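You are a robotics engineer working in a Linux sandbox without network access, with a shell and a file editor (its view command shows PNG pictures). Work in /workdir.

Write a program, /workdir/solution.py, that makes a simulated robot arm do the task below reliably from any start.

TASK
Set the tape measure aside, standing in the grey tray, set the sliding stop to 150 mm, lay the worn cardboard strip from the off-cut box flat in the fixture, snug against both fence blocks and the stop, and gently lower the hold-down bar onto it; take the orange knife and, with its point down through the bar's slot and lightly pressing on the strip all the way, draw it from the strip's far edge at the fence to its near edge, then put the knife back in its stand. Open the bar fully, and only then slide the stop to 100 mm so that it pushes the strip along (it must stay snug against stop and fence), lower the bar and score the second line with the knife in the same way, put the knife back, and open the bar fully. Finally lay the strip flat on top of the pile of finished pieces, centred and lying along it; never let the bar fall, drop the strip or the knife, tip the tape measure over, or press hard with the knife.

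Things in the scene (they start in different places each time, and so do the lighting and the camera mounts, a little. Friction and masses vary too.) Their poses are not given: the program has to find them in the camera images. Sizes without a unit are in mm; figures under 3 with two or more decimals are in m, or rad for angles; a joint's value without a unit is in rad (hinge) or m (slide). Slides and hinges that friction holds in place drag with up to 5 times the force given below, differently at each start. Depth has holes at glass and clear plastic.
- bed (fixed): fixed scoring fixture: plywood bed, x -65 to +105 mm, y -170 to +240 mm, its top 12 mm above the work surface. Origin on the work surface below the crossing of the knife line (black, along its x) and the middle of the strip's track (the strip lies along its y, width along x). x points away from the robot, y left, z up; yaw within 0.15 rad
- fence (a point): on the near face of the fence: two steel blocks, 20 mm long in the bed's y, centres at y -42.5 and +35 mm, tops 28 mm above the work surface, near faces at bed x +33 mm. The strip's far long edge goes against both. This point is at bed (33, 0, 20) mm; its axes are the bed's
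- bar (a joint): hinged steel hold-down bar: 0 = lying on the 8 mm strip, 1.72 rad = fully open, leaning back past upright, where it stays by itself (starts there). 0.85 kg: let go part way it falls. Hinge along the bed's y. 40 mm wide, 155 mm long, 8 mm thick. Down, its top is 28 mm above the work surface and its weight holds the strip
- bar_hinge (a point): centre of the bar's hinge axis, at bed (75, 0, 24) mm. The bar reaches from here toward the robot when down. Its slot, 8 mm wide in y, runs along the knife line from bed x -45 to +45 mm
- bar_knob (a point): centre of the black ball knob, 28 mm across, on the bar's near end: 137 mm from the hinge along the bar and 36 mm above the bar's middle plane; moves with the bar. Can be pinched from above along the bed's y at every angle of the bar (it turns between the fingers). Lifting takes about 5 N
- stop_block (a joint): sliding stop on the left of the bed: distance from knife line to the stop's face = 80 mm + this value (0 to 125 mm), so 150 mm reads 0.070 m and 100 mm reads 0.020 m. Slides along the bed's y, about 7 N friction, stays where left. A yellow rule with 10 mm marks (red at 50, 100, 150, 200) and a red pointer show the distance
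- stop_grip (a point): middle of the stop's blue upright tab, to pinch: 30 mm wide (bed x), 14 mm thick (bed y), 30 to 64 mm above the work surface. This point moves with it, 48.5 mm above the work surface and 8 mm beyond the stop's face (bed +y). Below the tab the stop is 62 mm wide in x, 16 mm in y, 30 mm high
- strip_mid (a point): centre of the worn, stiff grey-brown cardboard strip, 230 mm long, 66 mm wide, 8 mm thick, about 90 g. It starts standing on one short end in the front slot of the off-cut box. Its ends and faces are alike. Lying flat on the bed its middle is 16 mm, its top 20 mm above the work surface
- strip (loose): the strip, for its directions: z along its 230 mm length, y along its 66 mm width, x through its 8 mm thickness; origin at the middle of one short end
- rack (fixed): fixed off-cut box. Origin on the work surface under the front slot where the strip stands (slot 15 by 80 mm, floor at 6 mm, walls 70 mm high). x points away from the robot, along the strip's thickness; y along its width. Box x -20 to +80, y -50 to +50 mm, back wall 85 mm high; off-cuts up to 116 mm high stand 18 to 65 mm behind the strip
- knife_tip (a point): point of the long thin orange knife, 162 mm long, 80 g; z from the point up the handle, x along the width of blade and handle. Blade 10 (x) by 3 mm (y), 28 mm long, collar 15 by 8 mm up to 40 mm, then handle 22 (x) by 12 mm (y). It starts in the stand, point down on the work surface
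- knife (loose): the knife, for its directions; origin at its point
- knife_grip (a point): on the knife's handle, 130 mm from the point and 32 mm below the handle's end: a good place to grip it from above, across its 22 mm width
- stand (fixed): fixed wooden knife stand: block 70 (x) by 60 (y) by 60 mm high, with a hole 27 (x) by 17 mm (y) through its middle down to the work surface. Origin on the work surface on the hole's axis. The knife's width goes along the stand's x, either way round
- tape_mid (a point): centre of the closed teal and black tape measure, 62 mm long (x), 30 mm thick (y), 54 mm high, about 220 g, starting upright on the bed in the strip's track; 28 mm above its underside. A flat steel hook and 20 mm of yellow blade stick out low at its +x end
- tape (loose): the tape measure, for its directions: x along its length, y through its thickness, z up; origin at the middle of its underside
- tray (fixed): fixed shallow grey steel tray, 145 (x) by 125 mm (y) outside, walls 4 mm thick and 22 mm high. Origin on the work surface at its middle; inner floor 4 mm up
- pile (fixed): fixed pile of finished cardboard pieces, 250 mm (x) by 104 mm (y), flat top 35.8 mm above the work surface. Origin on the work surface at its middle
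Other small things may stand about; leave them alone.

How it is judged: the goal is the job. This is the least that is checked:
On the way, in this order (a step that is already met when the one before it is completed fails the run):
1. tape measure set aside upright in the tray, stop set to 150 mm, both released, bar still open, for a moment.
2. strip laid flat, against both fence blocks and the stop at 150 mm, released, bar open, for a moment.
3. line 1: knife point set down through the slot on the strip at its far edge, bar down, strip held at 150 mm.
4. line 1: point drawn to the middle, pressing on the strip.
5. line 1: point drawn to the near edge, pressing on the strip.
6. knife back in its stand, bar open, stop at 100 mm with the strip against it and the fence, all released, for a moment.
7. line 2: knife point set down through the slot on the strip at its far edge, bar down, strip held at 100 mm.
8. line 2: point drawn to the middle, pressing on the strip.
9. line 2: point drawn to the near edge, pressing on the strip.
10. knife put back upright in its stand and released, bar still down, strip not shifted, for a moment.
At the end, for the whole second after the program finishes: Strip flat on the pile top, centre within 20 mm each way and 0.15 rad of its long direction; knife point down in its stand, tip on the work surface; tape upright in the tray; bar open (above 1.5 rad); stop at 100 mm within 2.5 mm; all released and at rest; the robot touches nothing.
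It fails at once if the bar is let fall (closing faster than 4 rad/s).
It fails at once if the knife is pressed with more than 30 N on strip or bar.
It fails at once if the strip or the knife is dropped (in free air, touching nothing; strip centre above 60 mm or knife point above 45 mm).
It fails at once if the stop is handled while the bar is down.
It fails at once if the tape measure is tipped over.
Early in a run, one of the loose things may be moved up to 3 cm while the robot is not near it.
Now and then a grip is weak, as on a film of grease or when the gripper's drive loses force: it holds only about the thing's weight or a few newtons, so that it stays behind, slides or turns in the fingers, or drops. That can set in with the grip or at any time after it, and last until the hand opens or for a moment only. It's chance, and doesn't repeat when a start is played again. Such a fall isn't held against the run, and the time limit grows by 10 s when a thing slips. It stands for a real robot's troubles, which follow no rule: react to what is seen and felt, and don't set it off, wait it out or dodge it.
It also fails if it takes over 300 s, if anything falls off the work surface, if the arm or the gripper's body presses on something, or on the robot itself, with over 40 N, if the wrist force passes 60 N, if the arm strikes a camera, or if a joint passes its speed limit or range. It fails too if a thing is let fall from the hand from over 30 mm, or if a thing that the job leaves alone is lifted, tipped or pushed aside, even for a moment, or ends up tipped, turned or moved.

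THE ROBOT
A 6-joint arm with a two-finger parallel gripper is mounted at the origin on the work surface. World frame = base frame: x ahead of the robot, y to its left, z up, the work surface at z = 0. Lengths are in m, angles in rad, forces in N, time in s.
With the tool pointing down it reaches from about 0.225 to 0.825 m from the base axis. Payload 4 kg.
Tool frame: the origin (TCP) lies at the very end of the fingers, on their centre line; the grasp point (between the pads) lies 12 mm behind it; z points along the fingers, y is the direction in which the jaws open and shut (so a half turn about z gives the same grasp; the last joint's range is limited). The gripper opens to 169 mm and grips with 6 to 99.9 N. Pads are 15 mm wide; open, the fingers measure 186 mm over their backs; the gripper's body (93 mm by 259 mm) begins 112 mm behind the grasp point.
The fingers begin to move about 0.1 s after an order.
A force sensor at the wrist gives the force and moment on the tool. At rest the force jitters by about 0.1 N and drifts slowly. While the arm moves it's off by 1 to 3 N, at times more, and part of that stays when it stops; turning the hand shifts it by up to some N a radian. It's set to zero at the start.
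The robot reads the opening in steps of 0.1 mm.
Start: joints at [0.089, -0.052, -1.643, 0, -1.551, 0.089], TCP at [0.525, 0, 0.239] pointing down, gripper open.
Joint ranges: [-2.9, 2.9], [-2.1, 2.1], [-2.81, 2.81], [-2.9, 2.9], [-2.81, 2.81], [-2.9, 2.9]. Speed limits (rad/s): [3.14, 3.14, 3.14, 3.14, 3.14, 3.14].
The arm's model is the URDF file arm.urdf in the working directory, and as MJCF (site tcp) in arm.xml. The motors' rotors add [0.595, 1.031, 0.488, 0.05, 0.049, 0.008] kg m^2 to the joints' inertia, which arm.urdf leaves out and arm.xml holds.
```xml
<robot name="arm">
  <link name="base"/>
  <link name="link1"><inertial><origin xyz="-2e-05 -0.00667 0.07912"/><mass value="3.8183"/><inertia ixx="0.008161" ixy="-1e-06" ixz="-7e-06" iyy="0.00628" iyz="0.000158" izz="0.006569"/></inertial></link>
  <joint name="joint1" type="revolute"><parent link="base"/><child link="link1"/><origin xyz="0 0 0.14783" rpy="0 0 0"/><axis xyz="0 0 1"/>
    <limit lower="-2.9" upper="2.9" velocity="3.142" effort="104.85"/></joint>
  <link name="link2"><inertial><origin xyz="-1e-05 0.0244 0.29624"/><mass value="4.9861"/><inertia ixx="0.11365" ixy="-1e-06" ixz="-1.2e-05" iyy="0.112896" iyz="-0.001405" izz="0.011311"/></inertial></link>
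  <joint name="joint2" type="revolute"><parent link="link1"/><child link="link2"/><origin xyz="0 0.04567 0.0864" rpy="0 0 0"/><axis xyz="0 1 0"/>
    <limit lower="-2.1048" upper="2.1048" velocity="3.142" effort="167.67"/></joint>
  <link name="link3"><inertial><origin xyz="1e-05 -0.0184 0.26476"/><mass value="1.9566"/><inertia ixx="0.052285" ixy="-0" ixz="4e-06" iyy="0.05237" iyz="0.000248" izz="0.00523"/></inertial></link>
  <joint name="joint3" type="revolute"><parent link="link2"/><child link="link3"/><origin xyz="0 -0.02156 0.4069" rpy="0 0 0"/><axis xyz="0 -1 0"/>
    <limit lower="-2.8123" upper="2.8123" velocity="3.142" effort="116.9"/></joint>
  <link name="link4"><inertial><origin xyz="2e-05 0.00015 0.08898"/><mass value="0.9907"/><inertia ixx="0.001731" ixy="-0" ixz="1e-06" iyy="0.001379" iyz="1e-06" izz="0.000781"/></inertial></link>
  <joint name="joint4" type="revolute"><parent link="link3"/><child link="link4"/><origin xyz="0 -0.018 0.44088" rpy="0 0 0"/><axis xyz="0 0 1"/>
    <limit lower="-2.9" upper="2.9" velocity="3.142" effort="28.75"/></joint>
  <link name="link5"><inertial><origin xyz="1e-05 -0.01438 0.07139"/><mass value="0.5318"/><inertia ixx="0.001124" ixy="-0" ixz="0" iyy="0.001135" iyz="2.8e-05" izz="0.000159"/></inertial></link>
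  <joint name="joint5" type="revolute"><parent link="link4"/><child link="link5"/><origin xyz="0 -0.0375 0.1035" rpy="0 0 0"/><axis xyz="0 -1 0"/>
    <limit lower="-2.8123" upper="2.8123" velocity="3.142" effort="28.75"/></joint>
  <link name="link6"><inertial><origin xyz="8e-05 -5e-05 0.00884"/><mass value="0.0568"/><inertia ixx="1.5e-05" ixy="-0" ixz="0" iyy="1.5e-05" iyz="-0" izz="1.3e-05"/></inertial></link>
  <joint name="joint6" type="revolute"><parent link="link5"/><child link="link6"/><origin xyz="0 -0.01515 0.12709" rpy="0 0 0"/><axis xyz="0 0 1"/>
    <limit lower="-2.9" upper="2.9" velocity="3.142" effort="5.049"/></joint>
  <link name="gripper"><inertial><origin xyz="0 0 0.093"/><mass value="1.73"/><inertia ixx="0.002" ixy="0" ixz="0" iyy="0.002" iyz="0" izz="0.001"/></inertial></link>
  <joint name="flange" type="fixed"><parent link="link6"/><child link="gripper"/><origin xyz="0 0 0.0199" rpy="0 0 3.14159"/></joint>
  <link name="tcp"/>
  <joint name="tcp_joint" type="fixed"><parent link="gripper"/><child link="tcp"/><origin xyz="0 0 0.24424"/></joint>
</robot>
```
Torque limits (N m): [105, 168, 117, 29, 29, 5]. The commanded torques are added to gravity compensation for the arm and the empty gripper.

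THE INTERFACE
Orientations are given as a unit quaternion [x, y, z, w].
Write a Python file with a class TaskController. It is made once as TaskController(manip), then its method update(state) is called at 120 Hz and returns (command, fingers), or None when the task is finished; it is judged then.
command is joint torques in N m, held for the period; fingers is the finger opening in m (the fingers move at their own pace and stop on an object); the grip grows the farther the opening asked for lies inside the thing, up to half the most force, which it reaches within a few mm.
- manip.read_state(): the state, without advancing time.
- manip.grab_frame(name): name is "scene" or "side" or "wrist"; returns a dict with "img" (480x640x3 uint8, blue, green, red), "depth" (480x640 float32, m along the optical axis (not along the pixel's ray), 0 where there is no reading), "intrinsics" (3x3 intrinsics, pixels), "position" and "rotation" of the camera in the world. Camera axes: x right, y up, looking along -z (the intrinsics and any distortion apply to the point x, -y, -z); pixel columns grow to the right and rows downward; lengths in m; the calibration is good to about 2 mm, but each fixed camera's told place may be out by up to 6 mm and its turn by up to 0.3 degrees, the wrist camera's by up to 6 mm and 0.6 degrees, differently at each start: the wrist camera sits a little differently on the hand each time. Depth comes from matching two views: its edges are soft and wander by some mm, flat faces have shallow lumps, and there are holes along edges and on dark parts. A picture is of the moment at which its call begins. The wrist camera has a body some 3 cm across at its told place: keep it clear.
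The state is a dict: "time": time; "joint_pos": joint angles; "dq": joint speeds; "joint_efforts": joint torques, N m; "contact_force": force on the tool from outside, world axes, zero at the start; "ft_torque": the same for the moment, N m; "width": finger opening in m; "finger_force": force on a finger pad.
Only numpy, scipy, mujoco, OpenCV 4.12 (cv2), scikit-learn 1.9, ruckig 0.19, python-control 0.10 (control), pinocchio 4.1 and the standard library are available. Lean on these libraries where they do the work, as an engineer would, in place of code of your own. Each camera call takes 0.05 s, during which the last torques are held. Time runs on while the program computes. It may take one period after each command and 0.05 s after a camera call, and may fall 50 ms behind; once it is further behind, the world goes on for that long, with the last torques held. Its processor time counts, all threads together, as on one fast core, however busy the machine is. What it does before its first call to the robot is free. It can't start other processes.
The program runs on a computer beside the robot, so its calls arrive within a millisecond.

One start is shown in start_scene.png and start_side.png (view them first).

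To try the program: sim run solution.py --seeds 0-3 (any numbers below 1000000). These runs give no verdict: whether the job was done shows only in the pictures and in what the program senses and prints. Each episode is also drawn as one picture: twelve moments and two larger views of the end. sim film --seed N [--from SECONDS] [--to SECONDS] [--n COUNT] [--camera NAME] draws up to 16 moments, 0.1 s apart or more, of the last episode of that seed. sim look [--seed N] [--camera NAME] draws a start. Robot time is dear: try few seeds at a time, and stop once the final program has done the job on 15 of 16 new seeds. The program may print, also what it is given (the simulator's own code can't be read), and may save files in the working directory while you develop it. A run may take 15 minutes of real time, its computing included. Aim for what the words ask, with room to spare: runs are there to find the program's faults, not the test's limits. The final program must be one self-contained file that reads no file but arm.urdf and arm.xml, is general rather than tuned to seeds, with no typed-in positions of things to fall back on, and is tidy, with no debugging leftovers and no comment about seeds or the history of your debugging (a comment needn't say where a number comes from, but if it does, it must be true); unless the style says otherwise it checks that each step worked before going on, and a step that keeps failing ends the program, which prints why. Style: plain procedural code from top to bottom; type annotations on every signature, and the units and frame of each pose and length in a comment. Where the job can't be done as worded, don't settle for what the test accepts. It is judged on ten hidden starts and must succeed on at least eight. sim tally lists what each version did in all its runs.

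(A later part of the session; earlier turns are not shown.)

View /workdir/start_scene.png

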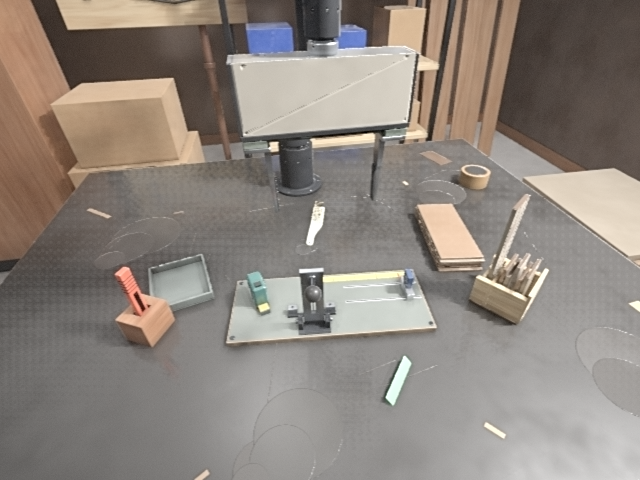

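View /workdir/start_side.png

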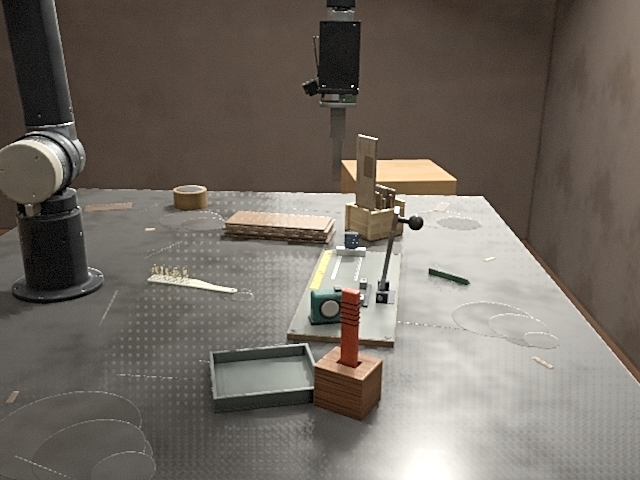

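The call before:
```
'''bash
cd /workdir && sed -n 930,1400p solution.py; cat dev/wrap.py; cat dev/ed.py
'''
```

```text
    """Carry an upright thing, whose origin is its lowest point, to above its pose goal. False if it is lost.

    It goes low, so that if it slides it lands while still between the fingers, and the hand stops
    as soon as the grip weakens.
    """
    for _ in range(2 * ATTEMPTS):
        if not (yield from check_load(robot, load)):
            return False
        here = forward(robot.target) @ inverse(load.grasp)
        halt = either(weakened(robot), pressed(robot, 10.0))
        shortfall, distance = level(here[:3, 3]) - here[2, 3], np.linalg.norm(goal[:2, 3] - here[:2, 3])
        if shortfall > 0.003:
            yield from move(robot, raised(forward(robot.target), shortfall), 0.1, halt)
        elif distance > 0.006:
            path = between(here, goal, 5 + int(distance / 0.015))
            for pose, fading in zip(path, np.linspace(shortfall, 0, len(path))):
                pose[2, 3] = level(pose[:3, 3]) - fading
            yield from follow(robot, [pose @ load.grasp for pose in path], 0.22 if firm(robot) else 0.08, halt)
        else:
            return True
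    raise JobError("the thing in the hand keeps slipping or catching")


# ---------------------------------------------------------------- survey, tape measure, stop and bar

def survey(robot: Robot) -> Steps[Scene]:
    """Find the things roughly with the fixed cameras, then calibrate the wrist camera and refine."""
    clouds = []
    for name in ("scene", "side"):
        view = yield from look_fixed(robot, name)
        clouds.append(view.points[view.smooth & within_reach(view.points) & (view.points[..., 2] < 0.225)])
    points = np.vstack(clouds)
    strip_top = points[points[:, 2] > 0.19]
    if len(strip_top) < 20:
        raise JobError("the strip is not in sight")
    middle = search_top(points, BED_SIZE, BED_TOP, "bed")
    tray = search_top(points, TRAY_SIZE, TRAY_TOP, "tray", rim=True)
    stand = search_top(points, STAND_SIZE, STAND_TOP, "knife stand")
    pile = search_top(points, PILE_SIZE, PILE_TOP, "pile")

    views = []
    for turn, shift in ((0.0, 0.0), (np.pi / 2, 0.04), (-np.pi / 2, -0.06)):
        views.append((yield from look_down(robot, transform(middle, [0, shift, 0]), heading(middle) + turn, 0.25)))
    robot.mount, bed = calibrate(views, middle)

    tray_view = yield from look_down(robot, (tray[:3, 3] + stand[:3, 3]) / 2, -np.pi / 2)
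    tray = fit_block(tray_view, tray, TRAY_SIZE, TRAY_TOP, 0.0, 0.018)
    stand = fit_block(tray_view, stand, STAND_SIZE, STAND_TOP, 0.0, 0.018)
    pile_view = yield from look_down(robot, pile[:3, 3], heading(pile) + np.pi / 2, 0.27)
    pile = fit_block(pile_view, pile, PILE_SIZE, PILE_TOP, 0.0, 0.02)
    if tray is None or stand is None or pile is None:
        raise JobError("the wrist camera does not find the tray, the knife stand and the pile")
    views = [corrected(view, robot.mount) for view in views] + [tray_view]
    points = np.vstack([points] + [surface_points(view) for view in views])
    tall = thinned(points[points[:, 2] > 0.075], 0.006)
    report(robot, "found the fixture, the tray, the knife stand, the pile and the strip")
    return Scene(bed, tray, stand, pile, tall, np.empty((0, 3)), np.median(strip_top, axis=0))


def move_tape(robot: Robot, scene: Scene, tape: Pose) -> Steps[None]:
    """One try at taking the tape measure from its pose tape to the middle of the tray.

    If the wide hand cannot pass both the bar and the knife with it, it is first set square on the bed.
    """
    opening, low = 0.055, 0.031  # m: between the fingers; of the tape's underside, just above the fence
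    level = carrying_level(low, [(scene.stand, 0.085, STAND_TOP + 0.008)])
    places = [(scene.tray @ at(z=TRAY_FLOOR, yaw=turn), 0.004 * abs(turn)) for turn in (0.0, -0.35, 0.35, -0.7, 0.7)]
    square = scene.bed @ at(-0.01, -0.095, BED_TOP, 0.15)
    if abs(heading(square) - heading(tape)) > 0.15 or not near(tape[:3, 3], square[:3, 3], 0.015):
        places.append((square, 0.01))
    options = []
    for (place, cost), tilt in product(places, (0.0, 0.2, 0.4, 0.6, 0.8)):
        grasp = hand(0, 0, 0.014, 0, tilt)
        way = [raised(pose, level(pose[:3, 3]) - pose[2, 3]) for pose in between(tape, place, 10)]
        options.append(((grasp, place), cost + 0.01 * tilt, [pose @ grasp for pose in (tape, *way, place)]))
    grasp, place = first(ranked(options, opening, scene.tall), "move the tape measure")
    robot.opening = opening
    yield from travel(robot, raised(tape @ grasp, 0.065))
    again = see_tape((yield from look(robot)))
    if again is None or not near(again[:3, 3], tape[:3, 3], 0.006):
        report(robot, "the tape measure has moved")
        return
    if not (yield from pick_up(robot, tape @ grasp, TAPE_SIZE[1], raised(tape @ grasp, low - tape[2, 3]))):
        return
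    load = Load(TAPE_SIZE[1], grasp, see_held_tape)
    if (yield from carry(robot, load, place, level)):
        yield from move(robot, raised(place @ load.grasp, 0.005), 0.08, pressed(robot, 8.0))
        yield from touch_down(robot, 0.008, 4.0)
        yield from relax(robot)
    yield from release(robot, opening)


def put_tape_aside(robot: Robot, scene: Scene) -> Steps[None]:
    spot = transform(scene.bed, [0, -0.04, 0])
    for _ in range(ATTEMPTS + 2):
        tape = see_tape((yield from look_down(robot, spot, heading(scene.bed))))
        if tape is None:
            raise JobError("the tape measure is not in sight")
        local = transform(inverse(scene.tray), tape[:3, 3])
        if np.all(np.abs(local[:2]) < TRAY_SIZE / 2 - 0.03) and abs(local[2] - TRAY_FLOOR) < 0.003:
            report(robot, f"the tape measure stands in the tray, {np.hypot(*local[:2]) * 1000:.0f} mm from its middle")
            return
        yield from move_tape(robot, scene, tape)
        spot = tool(robot)[:3, 3]
    raise JobError("the tape measure would not go into the tray")


def set_stop(robot: Robot, scene: Scene, setting: float, tolerance: float = 0.001) -> Steps[View]:
    """Slide the stop's face to within tolerance (m) of bed y = setting (m). Returns the view that confirms it."""
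    face, opening = setting, 0.034
    for _ in range(ATTEMPTS + 1):
        view = yield from look_down(robot, transform(scene.bed, [0, face + TAB_OFFSET, 0]), heading(scene.bed), 0.2)
        face = see_stop(view, scene.bed)
        if abs(face - setting) < tolerance:
            report(robot, f"the stop is at {face * 1000:.1f} mm")
            return view
        options = []
        for tilt in (0.0, 0.2, 0.4):
            ends = [scene.bed @ hand(0, y + TAB_OFFSET, TAB_MIDDLE, 0, tilt) @ at(z=GRASP_DEPTH) for y in (face, setting)]
            options.append((ends, 0.02 * tilt, ends))
        start, end = first(ranked(options, opening, scene.tall), "take the stop's tab")
        robot.opening = opening
        yield from travel(robot, raised(start, 0.04), 0.2)
        if (yield from reach(robot, start)) and (yield from grip(robot, TAB_SIZE[1])):
            yield from drag(robot, end[:3, 3], 0.04)
            face = transform(inverse(scene.bed), tool(robot)[:3, 3])[1] - TAB_OFFSET
        yield from release(robot, opening)
    raise JobError(f"the stop would not go to {setting * 1000:.0f} mm")


def on_knob(bed: Pose, angle: float) -> Pose:
    """Tool pose that pinches the knob with the bar at angle (rad)."""
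    return hand(*(knob_centre(bed, angle) - [0, 0, GRASP_DEPTH]), heading(bed))


def held_bar_angle(robot: Robot, bed: Pose) -> float:
    """The bar's angle (rad) that goes with where the hand is."""
    knob = transform(inverse(bed @ at(*HINGE)), forward(robot.target)[:3, 3] + [0, 0, GRASP_DEPTH])
    return float(np.arctan2(knob[2], -knob[0]) - np.arctan2(KNOB[2], -KNOB[0]))


def guide_bar(robot: Robot, bed: Pose, goal: float) -> Steps[bool]:
    """Swing the held knob until the bar rests at the angle goal (rad). False if the grip gave way."""
    angle = held_bar_angle(robot, bed)
    way, slipped = np.sign(goal - angle), weakened(robot)
    almost = goal - way * min(0.07, abs(goal - angle))
    yield from follow(robot, [on_knob(bed, a) for a in np.linspace(angle, almost, 20)], CAREFUL,
                      either(slipped, pressed(robot, 25.0)))
    if abs(held_bar_angle(robot, bed) - almost) > 0.02:
        return False
    yield from follow(robot, [on_knob(bed, a) for a in np.linspace(almost, goal + way * 0.003, 4)], CREEP,
                      pressed(robot, 12.0))
    yield from wait(robot, 0.15)
    return True


def swing_bar(robot: Robot, scene: Scene, goal: float) -> Steps[View]:
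    """Take the bar by its knob from the other end of its swing to goal (rad). Returns the view that confirms it."""
    angle, width = BAR_OPEN - goal, 2 * KNOB_RADIUS
    for _ in range(ATTEMPTS):
        robot.opening = 0.05
        yield from travel(robot, raised(on_knob(scene.bed, angle), 0.05))
        angle = see_bar((yield from look(robot)), scene.bed)
        yield from move(robot, raised(on_knob(scene.bed, angle), 0.035), CAREFUL)
        if (yield from reach(robot, on_knob(scene.bed, angle))) and (yield from grip(robot, width)):
            end = goal
            for _ in range(ATTEMPTS):
                if (yield from guide_bar(robot, scene.bed, end)) or not holding(robot, width):
                    break
                report(robot, "the grip on the knob gave way: taking the bar to where it can rest")
                end = BAR_OPEN if held_bar_angle(robot, scene.bed) > 0.9 else 0.0
            yield from relax(robot)
        yield from release(robot, 0.07)
        view = yield from look_down(robot, transform(scene.bed, [0.055, -0.018, 0]), heading(scene.bed))
        angle = see_bar(view, scene.bed)
        if abs(angle - goal) < 0.03:
            report(robot, f"the bar is at {angle:.2f} rad")
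            return view
    raise JobError(f"the bar would not go to {goal} rad")


# ---------------------------------------------------------------- the strip

def strip_grasp(along: float, tilt: float) -> Pose:
    """Tool pose, strip frame, that pinches the long edges at x = along (m), the tips just short of the underside."""
    return hand(along + 0.7 * PAD_HALF_WIDTH * np.sin(2 * tilt), 0,
                0.0005 - STRIP_SIZE[2] / 2 + PAD_HALF_WIDTH * abs(np.sin(tilt)), 0, tilt)


def find_strip(robot: Robot, scene: Scene) -> Steps[tuple[Pose, View]]:
    """Look for the strip where it was last, then all round. Returns its pose and the view that shows it."""
    spot, yaw = scene.strip_spot, heading(scene.bed)
    if scene.strip_in_rack:
        yield from travel(robot, at(*spot[:2], 0, np.arctan2(spot[1], spot[0])) @ hand(-0.11, 0, 0.24, 0, 0.6), 0.24)
        view = yield from look(robot)
        strip = see_standing_strip(view, spot)
        if strip is not None:
            return strip, view
        scene.strip_in_rack = False
    yield from rise(robot, CRUISE_HEIGHT)
    robot.opening = WIDE_OPEN
    for offset, height in (((0, 0), CRUISE_HEIGHT), ((0, 0), 0.34), ((0.12, 0), 0.34), ((-0.12, 0), 0.34),
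                           ((0, -0.25 * np.sign(spot[1])), 0.34)):
        target = spot[:2] + offset
        target *= np.clip(np.linalg.norm(target), 0.38, 0.72) / np.linalg.norm(target)
        view = yield from look_down(robot, target, yaw, height)
        strip = see_lying_strip(view)
        if strip is not None:
            if height > CRUISE_HEIGHT or not near(strip[:3, 3], target, 0.08):
                closer = yield from look_down(robot, strip[:3, 3], wrapped(heading(strip) + np.pi / 2, np.pi), 0.25)
                better = see_lying_strip(closer)
                if better is not None:
                    strip, view = better, closer
            scene.strip_spot = strip[:3, 3]
            return strip, view
    raise JobError("the strip is not in sight")


def resting_places(places: list[tuple[Pose, float]], grasp: Pose, obstacles: Array) -> Iterator[Pose]:
    """Tool poses, best first, that lay the strip at one of places (pose, cost); grasp is in the strip's frame.

    If the strip has swung far round in the fingers, the surface it is laid on turns it back.
    """
    laying = strip_grasp(0.0, np.clip(np.arctan2(grasp[2, 0], grasp[0, 0]), -0.87, 0.87))
    laying[0, 3] = grasp[0, 3]
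    options = []
    for (place, cost), turn in product(places, (0.0, np.pi)):
        pose = place @ at(yaw=turn) @ laying
        options.append((pose, cost, [pose, raised(pose, 0.06), raised(pose, STRIP_CRUISE_HEIGHT - pose[2, 3])]))
    return ranked(options, STRIP_OPENING, obstacles)


def on_pile(scene: Scene) -> Pose:
    """Pose of the strip when it is centred on the pile."""
    return raised(scene.pile, PILE_TOP + STRIP_SIZE[2] / 2)


def choose_strip_grip(scene: Scene, strip: Pose, view: View, places: list[tuple[Pose, float]],
                      obstacles: Array) -> tuple[Pose, Pose]:
    """A grip near the strip's middle that suits places: the tool's pose in the world and in the strip's frame."""
    around = surface_points(view)
    local = np.abs(transform(inverse(strip), around))
    around = around[np.any(local > STRIP_SIZE / 2 + [0.006, 0.003, 0.003], axis=1) & near(around, strip[:3, 3], 0.3)]
    if scene.strip_in_rack:
        pinches = product((0.0,), (0.0, 0.02), (-np.pi / 4, -0.7, -0.87))
    else:
        pinches = product((0.0, np.pi), (0.0, 0.004, -0.004, 0.02, -0.02, 0.05, -0.05, 0.08, -0.08),
                          (np.pi / 4, -np.pi / 4, 0.35, -0.35))
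    options = []
    for turn, along, tilt in pinches:
        grasp = strip_grasp(along, tilt)
        pose = strip @ at(yaw=turn) @ grasp
        cost = abs(along) + 0.02 * abs(abs(tilt) - np.pi / 4) + 0.003 * (tilt < 0)
        options.append(((pose, grasp), cost, [pose, pose @ at(z=-0.04)]))
    grips = list(ranked(options, STRIP_OPENING, np.vstack([thinned(around, 0.004), scene.tall])))
    suited = (option for option in grips if next(resting_places(places, option[1], obstacles), None) is not None)
    return first(chain(suited, grips), "take the strip")


def lay_strip(robot: Robot, scene: Scene, load: Load, places: list[tuple[Pose, float]], obstacles: Array) -> Steps[None]:
    """Carry the held strip to one of places, or to the pile if it is held awkwardly, and lower it there."""
    for _ in range(3 * ATTEMPTS):
        if not (yield from check_load(robot, load)):
            return
        here, halt = forward(robot.target), either(weakened(robot), pressed(robot, 15.0))
        strip, speed = here @ inverse(load.grasp), 0.35 if firm(robot) else 0.1
        if scene.strip_in_rack:
            shortfall = RACK_WALL + 0.008 + STRIP_SIZE[0] / 2 - strip[2, 3]
            if shortfall > 0.004:
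                yield from move(robot, raised(here, shortfall), min(speed, CAREFUL), halt)
            elif (yield from move(robot, at(*(0.05 * strip[:3, 2])) @ here, min(speed, CAREFUL), halt)):
                scene.strip_in_rack = False
            continue
        goal = first(chain(resting_places(places, load.grasp, obstacles),
                           resting_places([(on_pile(scene), 0.0)], load.grasp, scene.tall)), "lay the strip down")
        if near(here[:3, 3], goal[:3, 3], 0.01) and here[2, 3] < goal[2, 3] + 0.065:
            yield from move(robot, raised(goal, 0.006), 0.08, pressed(robot, 12.0))
            yield from touch_down(robot, 0.009, 3.0)
            yield from relax(robot)
            return
        yield from travel(robot, raised(goal, 0.06), STRIP_CRUISE_HEIGHT, speed, halt)
    raise JobError("the strip keeps slipping or catching")


def move_strip(robot: Robot, scene: Scene, strip: Pose, view: View, places: list[tuple[Pose, float]],
               obstacles: Array) -> Steps[None]:
    """One try at taking the strip from its pose strip, seen in view, to one of places (pose, cost)."""
    pose, grasp = choose_strip_grip(scene, strip, view, places, obstacles)
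    robot.opening = STRIP_OPENING
    if scene.strip_in_rack:
        lift = strip[:3, 0] * (RACK_WALL + 0.008 - RACK_FLOOR)
        yield from move(robot, pose @ at(z=-0.04), FAST)
    else:
        lift = np.array([0.0, 0.0, 0.07])
        yield from travel(robot, pose @ at(z=-0.04), STRIP_CRUISE_HEIGHT)
    if not (yield from pick_up(robot, pose, STRIP_SIZE[1], at(*lift) @ pose)):
        return
    yield from lay_strip(robot, scene, Load(STRIP_SIZE[1], grasp, see_held_strip), places, obstacles)
    if not scene.strip_in_rack:
        scene.strip_spot = tool(robot)[:3, 3]
    yield from release(robot, STRIP_OPENING)
    yield from move(robot, forward(robot.target) @ at(z=-0.05), CAREFUL)


def strip_gaps(bed: Pose, strip: Pose, setting: float) -> tuple[float, float] | None:
    """Gaps (m) to the farther fence block and to a stop at setting (m); None unless it lies flat in its track."""
    local = inverse(bed) @ strip
    lean = wrapped(heading(local) - np.pi / 2, np.pi)
    fence_gap = max(lean * (block - local[1, 3]) - local[0, 3] for block in FENCE_BLOCKS_Y)
    stop_gap = setting - local[1, 3] - STRIP_SIZE[0] / 2
    flat = local[2, 2] > LEVEL and abs(local[2, 3] - BED_TOP - STRIP_SIZE[2] / 2) < 0.0025
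    in_track = abs(lean) < 0.12 and -0.003 < fence_gap < 0.015 and stop_gap > -0.003 and local[1, 3] > -0.042
    return (fence_gap, stop_gap) if flat and in_track else None


def nudge(robot: Robot, flush: Pose, gap: float) -> Steps[None]:
    """Push the strip across a gap (m) with the closed fingertips; flush is the tool pose with no gap left."""
    start, resisted = flush @ at(-gap - 0.007), -flush[:3, 0]
    robot.opening = 0.0
    yield from travel(robot, raised(start, 0.03))
    if (yield from reach(robot, start)):
        if (yield from move(robot, flush @ at(-0.003), 0.03, pressed(robot, 4.0, resisted))):
            yield from wait(robot, 0.1)
            yield from move(robot, flush @ at(0.0015), CREEP / 2, pressed(robot, 4.0, resisted))
            yield from wait(robot, 0.15)
        yield from move(robot, forward(robot.target) @ at(-0.005), 0.05)


def seat_strip(robot: Robot, scene: Scene, setting: float) -> Steps[None]:
    """Get the strip from wherever it is to lie snug against the fence and the stop at setting (m)."""
    middles = [y for y in (0.006, -0.008, 0.02, 0.031, -0.022, -0.036) if y + STRIP_SIZE[0] / 2 < setting - 0.003]
    places = [(scene.bed @ at(-0.002, y, BED_TOP + STRIP_SIZE[2] / 2, np.pi / 2), -0.1 * y) for y in middles]
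    tips = BED_TOP + 0.002
    for _ in range(2 * ATTEMPTS + 2):
        strip, view = yield from find_strip(robot, scene)
        gaps = strip_gaps(scene.bed, strip, setting)
        if gaps is None:
            yield from move_strip(robot, scene, strip, view, places, np.vstack([scene.fixture, scene.tall]))
        elif max(gaps) < SNUG:
            report(robot, f"the strip is {gaps[0] * 1000:.1f} mm from the fence and {gaps[1] * 1000:.1f} mm from the stop")
            return
        elif gaps[1] > gaps[0]:
            end = setting - STRIP_SIZE[0] - PAD_HALF_WIDTH
            yield from nudge(robot, scene.bed @ hand(-gaps[0] / 2, end, tips, np.pi / 2), gaps[1])
        else:
            edge = FENCE_X - STRIP_SIZE[1] - PAD_HALF_WIDTH
            yield from nudge(robot, scene.bed @ hand(edge, np.mean(FENCE_BLOCKS_Y), tips), gaps[0])
    raise JobError("the strip would not lie snug against the fence and the stop")


def strip_still_snug(robot: Robot, scene: Scene, setting: float) -> Steps[bool]:
    """Whether the strip under the lowered bar is against the fence, and with the stop at setting (m)."""
    ideal = scene.bed @ at(0, setting - STRIP_SIZE[0] / 2, BED_TOP + STRIP_SIZE[2] / 2, np.pi / 2)
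    view = yield from look_down(robot, ideal[:3, 3], heading(scene.bed))
    strip = fit_block(view, ideal, STRIP_SIZE[:2], BED_TOP + STRIP_SIZE[2], BED_TOP)
    gaps = None if strip is None else strip_gaps(scene.bed, strip, setting)
    return gaps is not None and max(*np.abs(gaps), abs(see_stop(view, scene.bed) - setting)) < 2 * SNUG


def stack_strip(robot: Robot, scene: Scene) -> Steps[None]:
    for _ in range(ATTEMPTS + 1):
        strip, view = yield from find_strip(robot, scene)
        local = inverse(on_pile(scene)) @ strip
        offset, turn = np.linalg.norm(local[:2, 3]), abs(wrapped(heading(local), np.pi))
        if offset < 0.008 and turn < 0.06 and abs(local[2, 3]) < 0.003 and local[2, 2] > LEVEL:
            report(robot, f"the strip lies on the pile, {offset * 1000:.1f} mm off centre, turned {turn:.3f} rad")
            return
        yield from move_strip(robot, scene, strip, view, [(on_pile(scene), 0.0)], scene.tall)
    raise JobError("the strip would not lie centred on the pile")


# ---------------------------------------------------------------- the knife

def insert_knife(robot: Robot, stand: Pose, grasp: Pose) -> Steps[bool]:
    """Lower the knife into the hole (grasp: tool in knife frame). False if it met the stand's top instead."""
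    yield from move(robot, raised(stand, STAND_TOP + 0.005) @ grasp, CAREFUL)
    yield from wait(robot, 0.15)
    if (yield from move(robot, raised(stand, 0.006) @ grasp, 0.05, pressed(robot, 5.0))):
        yield from touch_down(robot, 0.010, 3.0)
    yield from relax(robot)
    return (tool(robot) @ inverse(grasp))[2, 3] < STAND_TOP - 0.02


def rescue_knife(robot: Robot, scene: Scene, spot: Array) -> Steps[None]:
    """One try at picking up the knife where it fell, near spot (m, world), and standing it in its stand."""
    robot.opening, seen = WIDE_OPEN, None
    for target in (spot, (scene.bed[:3, 3] + scene.stand[:3, 3]) / 2, scene.bed[:3, 3], scene.stand[:3, 3]):
        seen = see_lying_knife((yield from look_down(robot, target, 0.0, 0.28)), scene.stand)
        if seen is not None:
            break
    if seen is None:
        raise JobError("the knife is neither in its stand nor in sight")
    view = yield from look_down(robot, transform(seen[0], [0.09, 0, 0]), wrapped(heading(seen[0]) + np.pi / 2, np.pi), 0.2)
    face, width = see_lying_knife(view, scene.stand) or seen
    depth, opening = KNIFE_WIDTH + KNIFE_THICKNESS - width, width + 0.012
    knife = face @ at(z=-depth / 2, pitch=np.pi / 2) @ at(yaw=np.pi / 2 if width > depth else 0.0)
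    around = surface_points(view)
    local = transform(inverse(face), around) - [KNIFE_LENGTH / 2, 0, -depth / 2]
    around = around[np.any(np.abs(local) > np.array([KNIFE_LENGTH, width, depth]) / 2 + 0.003, axis=1)]
    options = []
    for along, tilt, turn, flip in product((0.1, 0.115, 0.13, 0.145, 0.085), (np.pi / 4, 0.6), (0, np.pi), (0, np.pi)):
        lowest = 0.001 - min(depth, KNIFE_THICKNESS) + PAD_HALF_WIDTH * np.sin(tilt)
        pose = face @ hand(along, 0, lowest, np.pi, tilt) @ at(yaw=turn)
        stand, grasp = scene.stand @ at(yaw=flip), inverse(knife) @ pose
        poses = [pose, pose @ at(z=-0.04), stand @ grasp, raised(stand, 0.14) @ grasp]
        options.append(((pose, stand, grasp), 0.2 * abs(along - 0.1) + 0.02 * abs(tilt - np.pi / 4), poses))
    pose, stand, grasp = first(ranked(options, opening, thinned(around, 0.004)), "pick up the fallen knife")
    report(robot, "picking up the fallen knife")
    robot.opening = opening
    yield from travel(robot, pose @ at(z=-0.04))
    if not (yield from pick_up(robot, pose, width, raised(pose, 0.05))):
        return
    yield from travel(robot, raised(stand, STAND_TOP + 0.02) @ grasp, STRIP_CRUISE_HEIGHT, 0.3)
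    if holding(robot, width):
        for x, y in ((0, 0), (0, 0.006), (0, -0.006), (0.008, 0), (-0.008, 0)):
            if (yield from insert_knife(robot, stand @ at(x, y), grasp)):
                break
            yield from move(robot, raised(forward(robot.target), 0.008), CAREFUL)
        else:
            raise JobError("the fallen knife would not go into its stand")
    yield from release(robot, 0.07)
    yield from move(robot, forward(robot.target) @ at(z=-0.06), CAREFUL)


def draw_knife(robot: Robot, scene: Scene, load: Load, start: Pose) -> Steps[bool]:
    """From above the knife pose start, set the point on the strip and draw it across. True if the line is scored."""
    for sideways in (0.0, 0.002, -0.002):
        yield from move(robot, start @ at(0, sideways, 0.014) @ load.grasp, CAREFUL)
        yield from wait(robot, 0.2)
        zero = wrist_force(robot)[2]
        touched = yield from touch_down(robot, 0.018, SCORING_FORCE - 2)
        height = (tool(robot) @ inverse(load.grasp))[2, 3] - start[2, 3]
        if not touched or height < 0.004:
            break
        report(robot, "the knife's point met the bar")
        yield from move(robot, raised(forward(robot.target), 0.006), CAREFUL)
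    else:
        return False
    loads = None
    if touched and firm(robot) and height > -0.003:
        yield from wait(robot, 0.3)
        end = start @ at(2 * EDGE_MARGIN - STRIP_SIZE[1], sideways) @ load.grasp
        loads = yield from drag(robot, end[:3, 3], 0.025, SCORING_FORCE, zero)
    if loads is None or loads.min() < SCORING_FORCE / 2:
        yield from relax(robot)
        yield from regrip(robot, load.width)
        return False
    report(robot, f"scored the line, pressing with {loads.min():.1f} to {loads.max():.1f} N")
    return True


def use_knife(robot: Robot, scene: Scene, knife: Pose, score: bool) -> Steps[bool]:
    """Take the knife from its pose knife in the stand, score a line if asked, and put it back. True if scored."""
    grasp, scored = hand(0, 0, KNIFE_GRIP, -np.pi / 2), False
    level = carrying_level(0.038, [(scene.stand, 0.05, STAND_TOP + 0.007), (scene.tray, 0.05, STAND_TOP + 0.007)])
    robot.opening = 0.05
    yield from move(robot, knife @ at(z=KNIFE_LENGTH + 0.015 - KNIFE_GRIP) @ grasp, FAST)
    lifted = knife @ at(z=STAND_TOP + 0.007 - knife[2, 3]) @ grasp
    if not (yield from pick_up(robot, knife @ grasp, KNIFE_WIDTH, lifted)):
        return False
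    load = Load(KNIFE_WIDTH, grasp, see_held_knife)
    start = scene.bed @ at(FENCE_X - EDGE_MARGIN, 0, BED_TOP + STRIP_SIZE[2])
    for _ in range(3 if score else 0):
        if not (yield from carry(robot, load, start, level)):
            break
        if load.grasp[2, 3] > KNIFE_GRIP + 0.035 or load.grasp[2, 2] > -np.cos(0.25):
            report(robot, "the knife sits badly in the fingers: taking it back to its stand")
            break
        scored = yield from draw_knife(robot, scene, load, start)
        if scored:
            break
"""Development wrapper: runs solution.py, logging states and frames."""
import sys, pickle, time, traceback, os
sys.path.insert(0,'/workdir')
import numpy as np
import solution as S
class Tap:
    def __init__(s,m,o): s.m=m; s.o=o
    def read_state(s): return s.m.read_state()
    def grab_frame(s,n):
        f=s.m.grab_frame(n); r=s.o.c.robot
        pickle.dump(dict(f,name=n,t=r.state['time'],q=np.array(r.state['joint_pos']),width=r.state['width'],mount=r.mount),open(s.o.dir+f'/f{r.state["time"]:06.2f}.pkl','wb'))
        return f
class TaskController:
    def __init__(s,manip):
        s.dir=f'/workdir/dev/data/r{int(time.time())%10**5}_{os.urandom(2).hex()}'; os.makedirs(s.dir); print(s.dir)
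        s.lf=open(s.dir+'/log.bin','wb'); s.n=0
        s.c=S.TaskController(Tap(manip,s))
    def update(s,st):
        try: out=s.c.update(st)
        except Exception: traceback.print_exc(); out=None
        if out is not None:
            s.lf.write(np.r_[st['time'],st['joint_pos'],s.c.robot.target,out[0],st['contact_force'],st['ft_torque'],st['width'],out[1],st['finger_force'],st['dq']].tobytes()); s.n+=1
        if out is not None and out[1]<st['width']-0.004 and abs(st['width']-getattr(s,'w',0))<2e-4 and 0.3<st['finger_force']<35:
            s.k=getattr(s,'k',0)+1
            if s.k==4: print(f"   [weak at {st['time']:.2f} f={st['finger_force']:.1f} w={st['width']:.4f}]")
        elif st['finger_force']>40 or st['finger_force']==0:
            if getattr(s,'k',0)>=4: print(f"   [weak ends {st['time']:.2f} f={st['finger_force']:.1f}]")
            s.k=0
        s.w=st['width']
        if out is None or s.n%30==0: s.lf.flush()
        return out
class Ed:
    def __init__(s): s.s=open('/workdir/solution.py').read()
    def cut(s,a,b,new):
        assert s.s.count(a)==1,(a,s.s.count(a))
        i=s.s.index(a); j=s.s.index(b,i) if b else len(s.s); s.s=s.s[:i]+new+s.s[j:]
    def rep(s,a,b):
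        assert s.s.count(a)==1,(a,s.s.count(a)); s.s=s.s.replace(a,b)
    def save(s): open('/workdir/solution.py','w').write(s.s)
```

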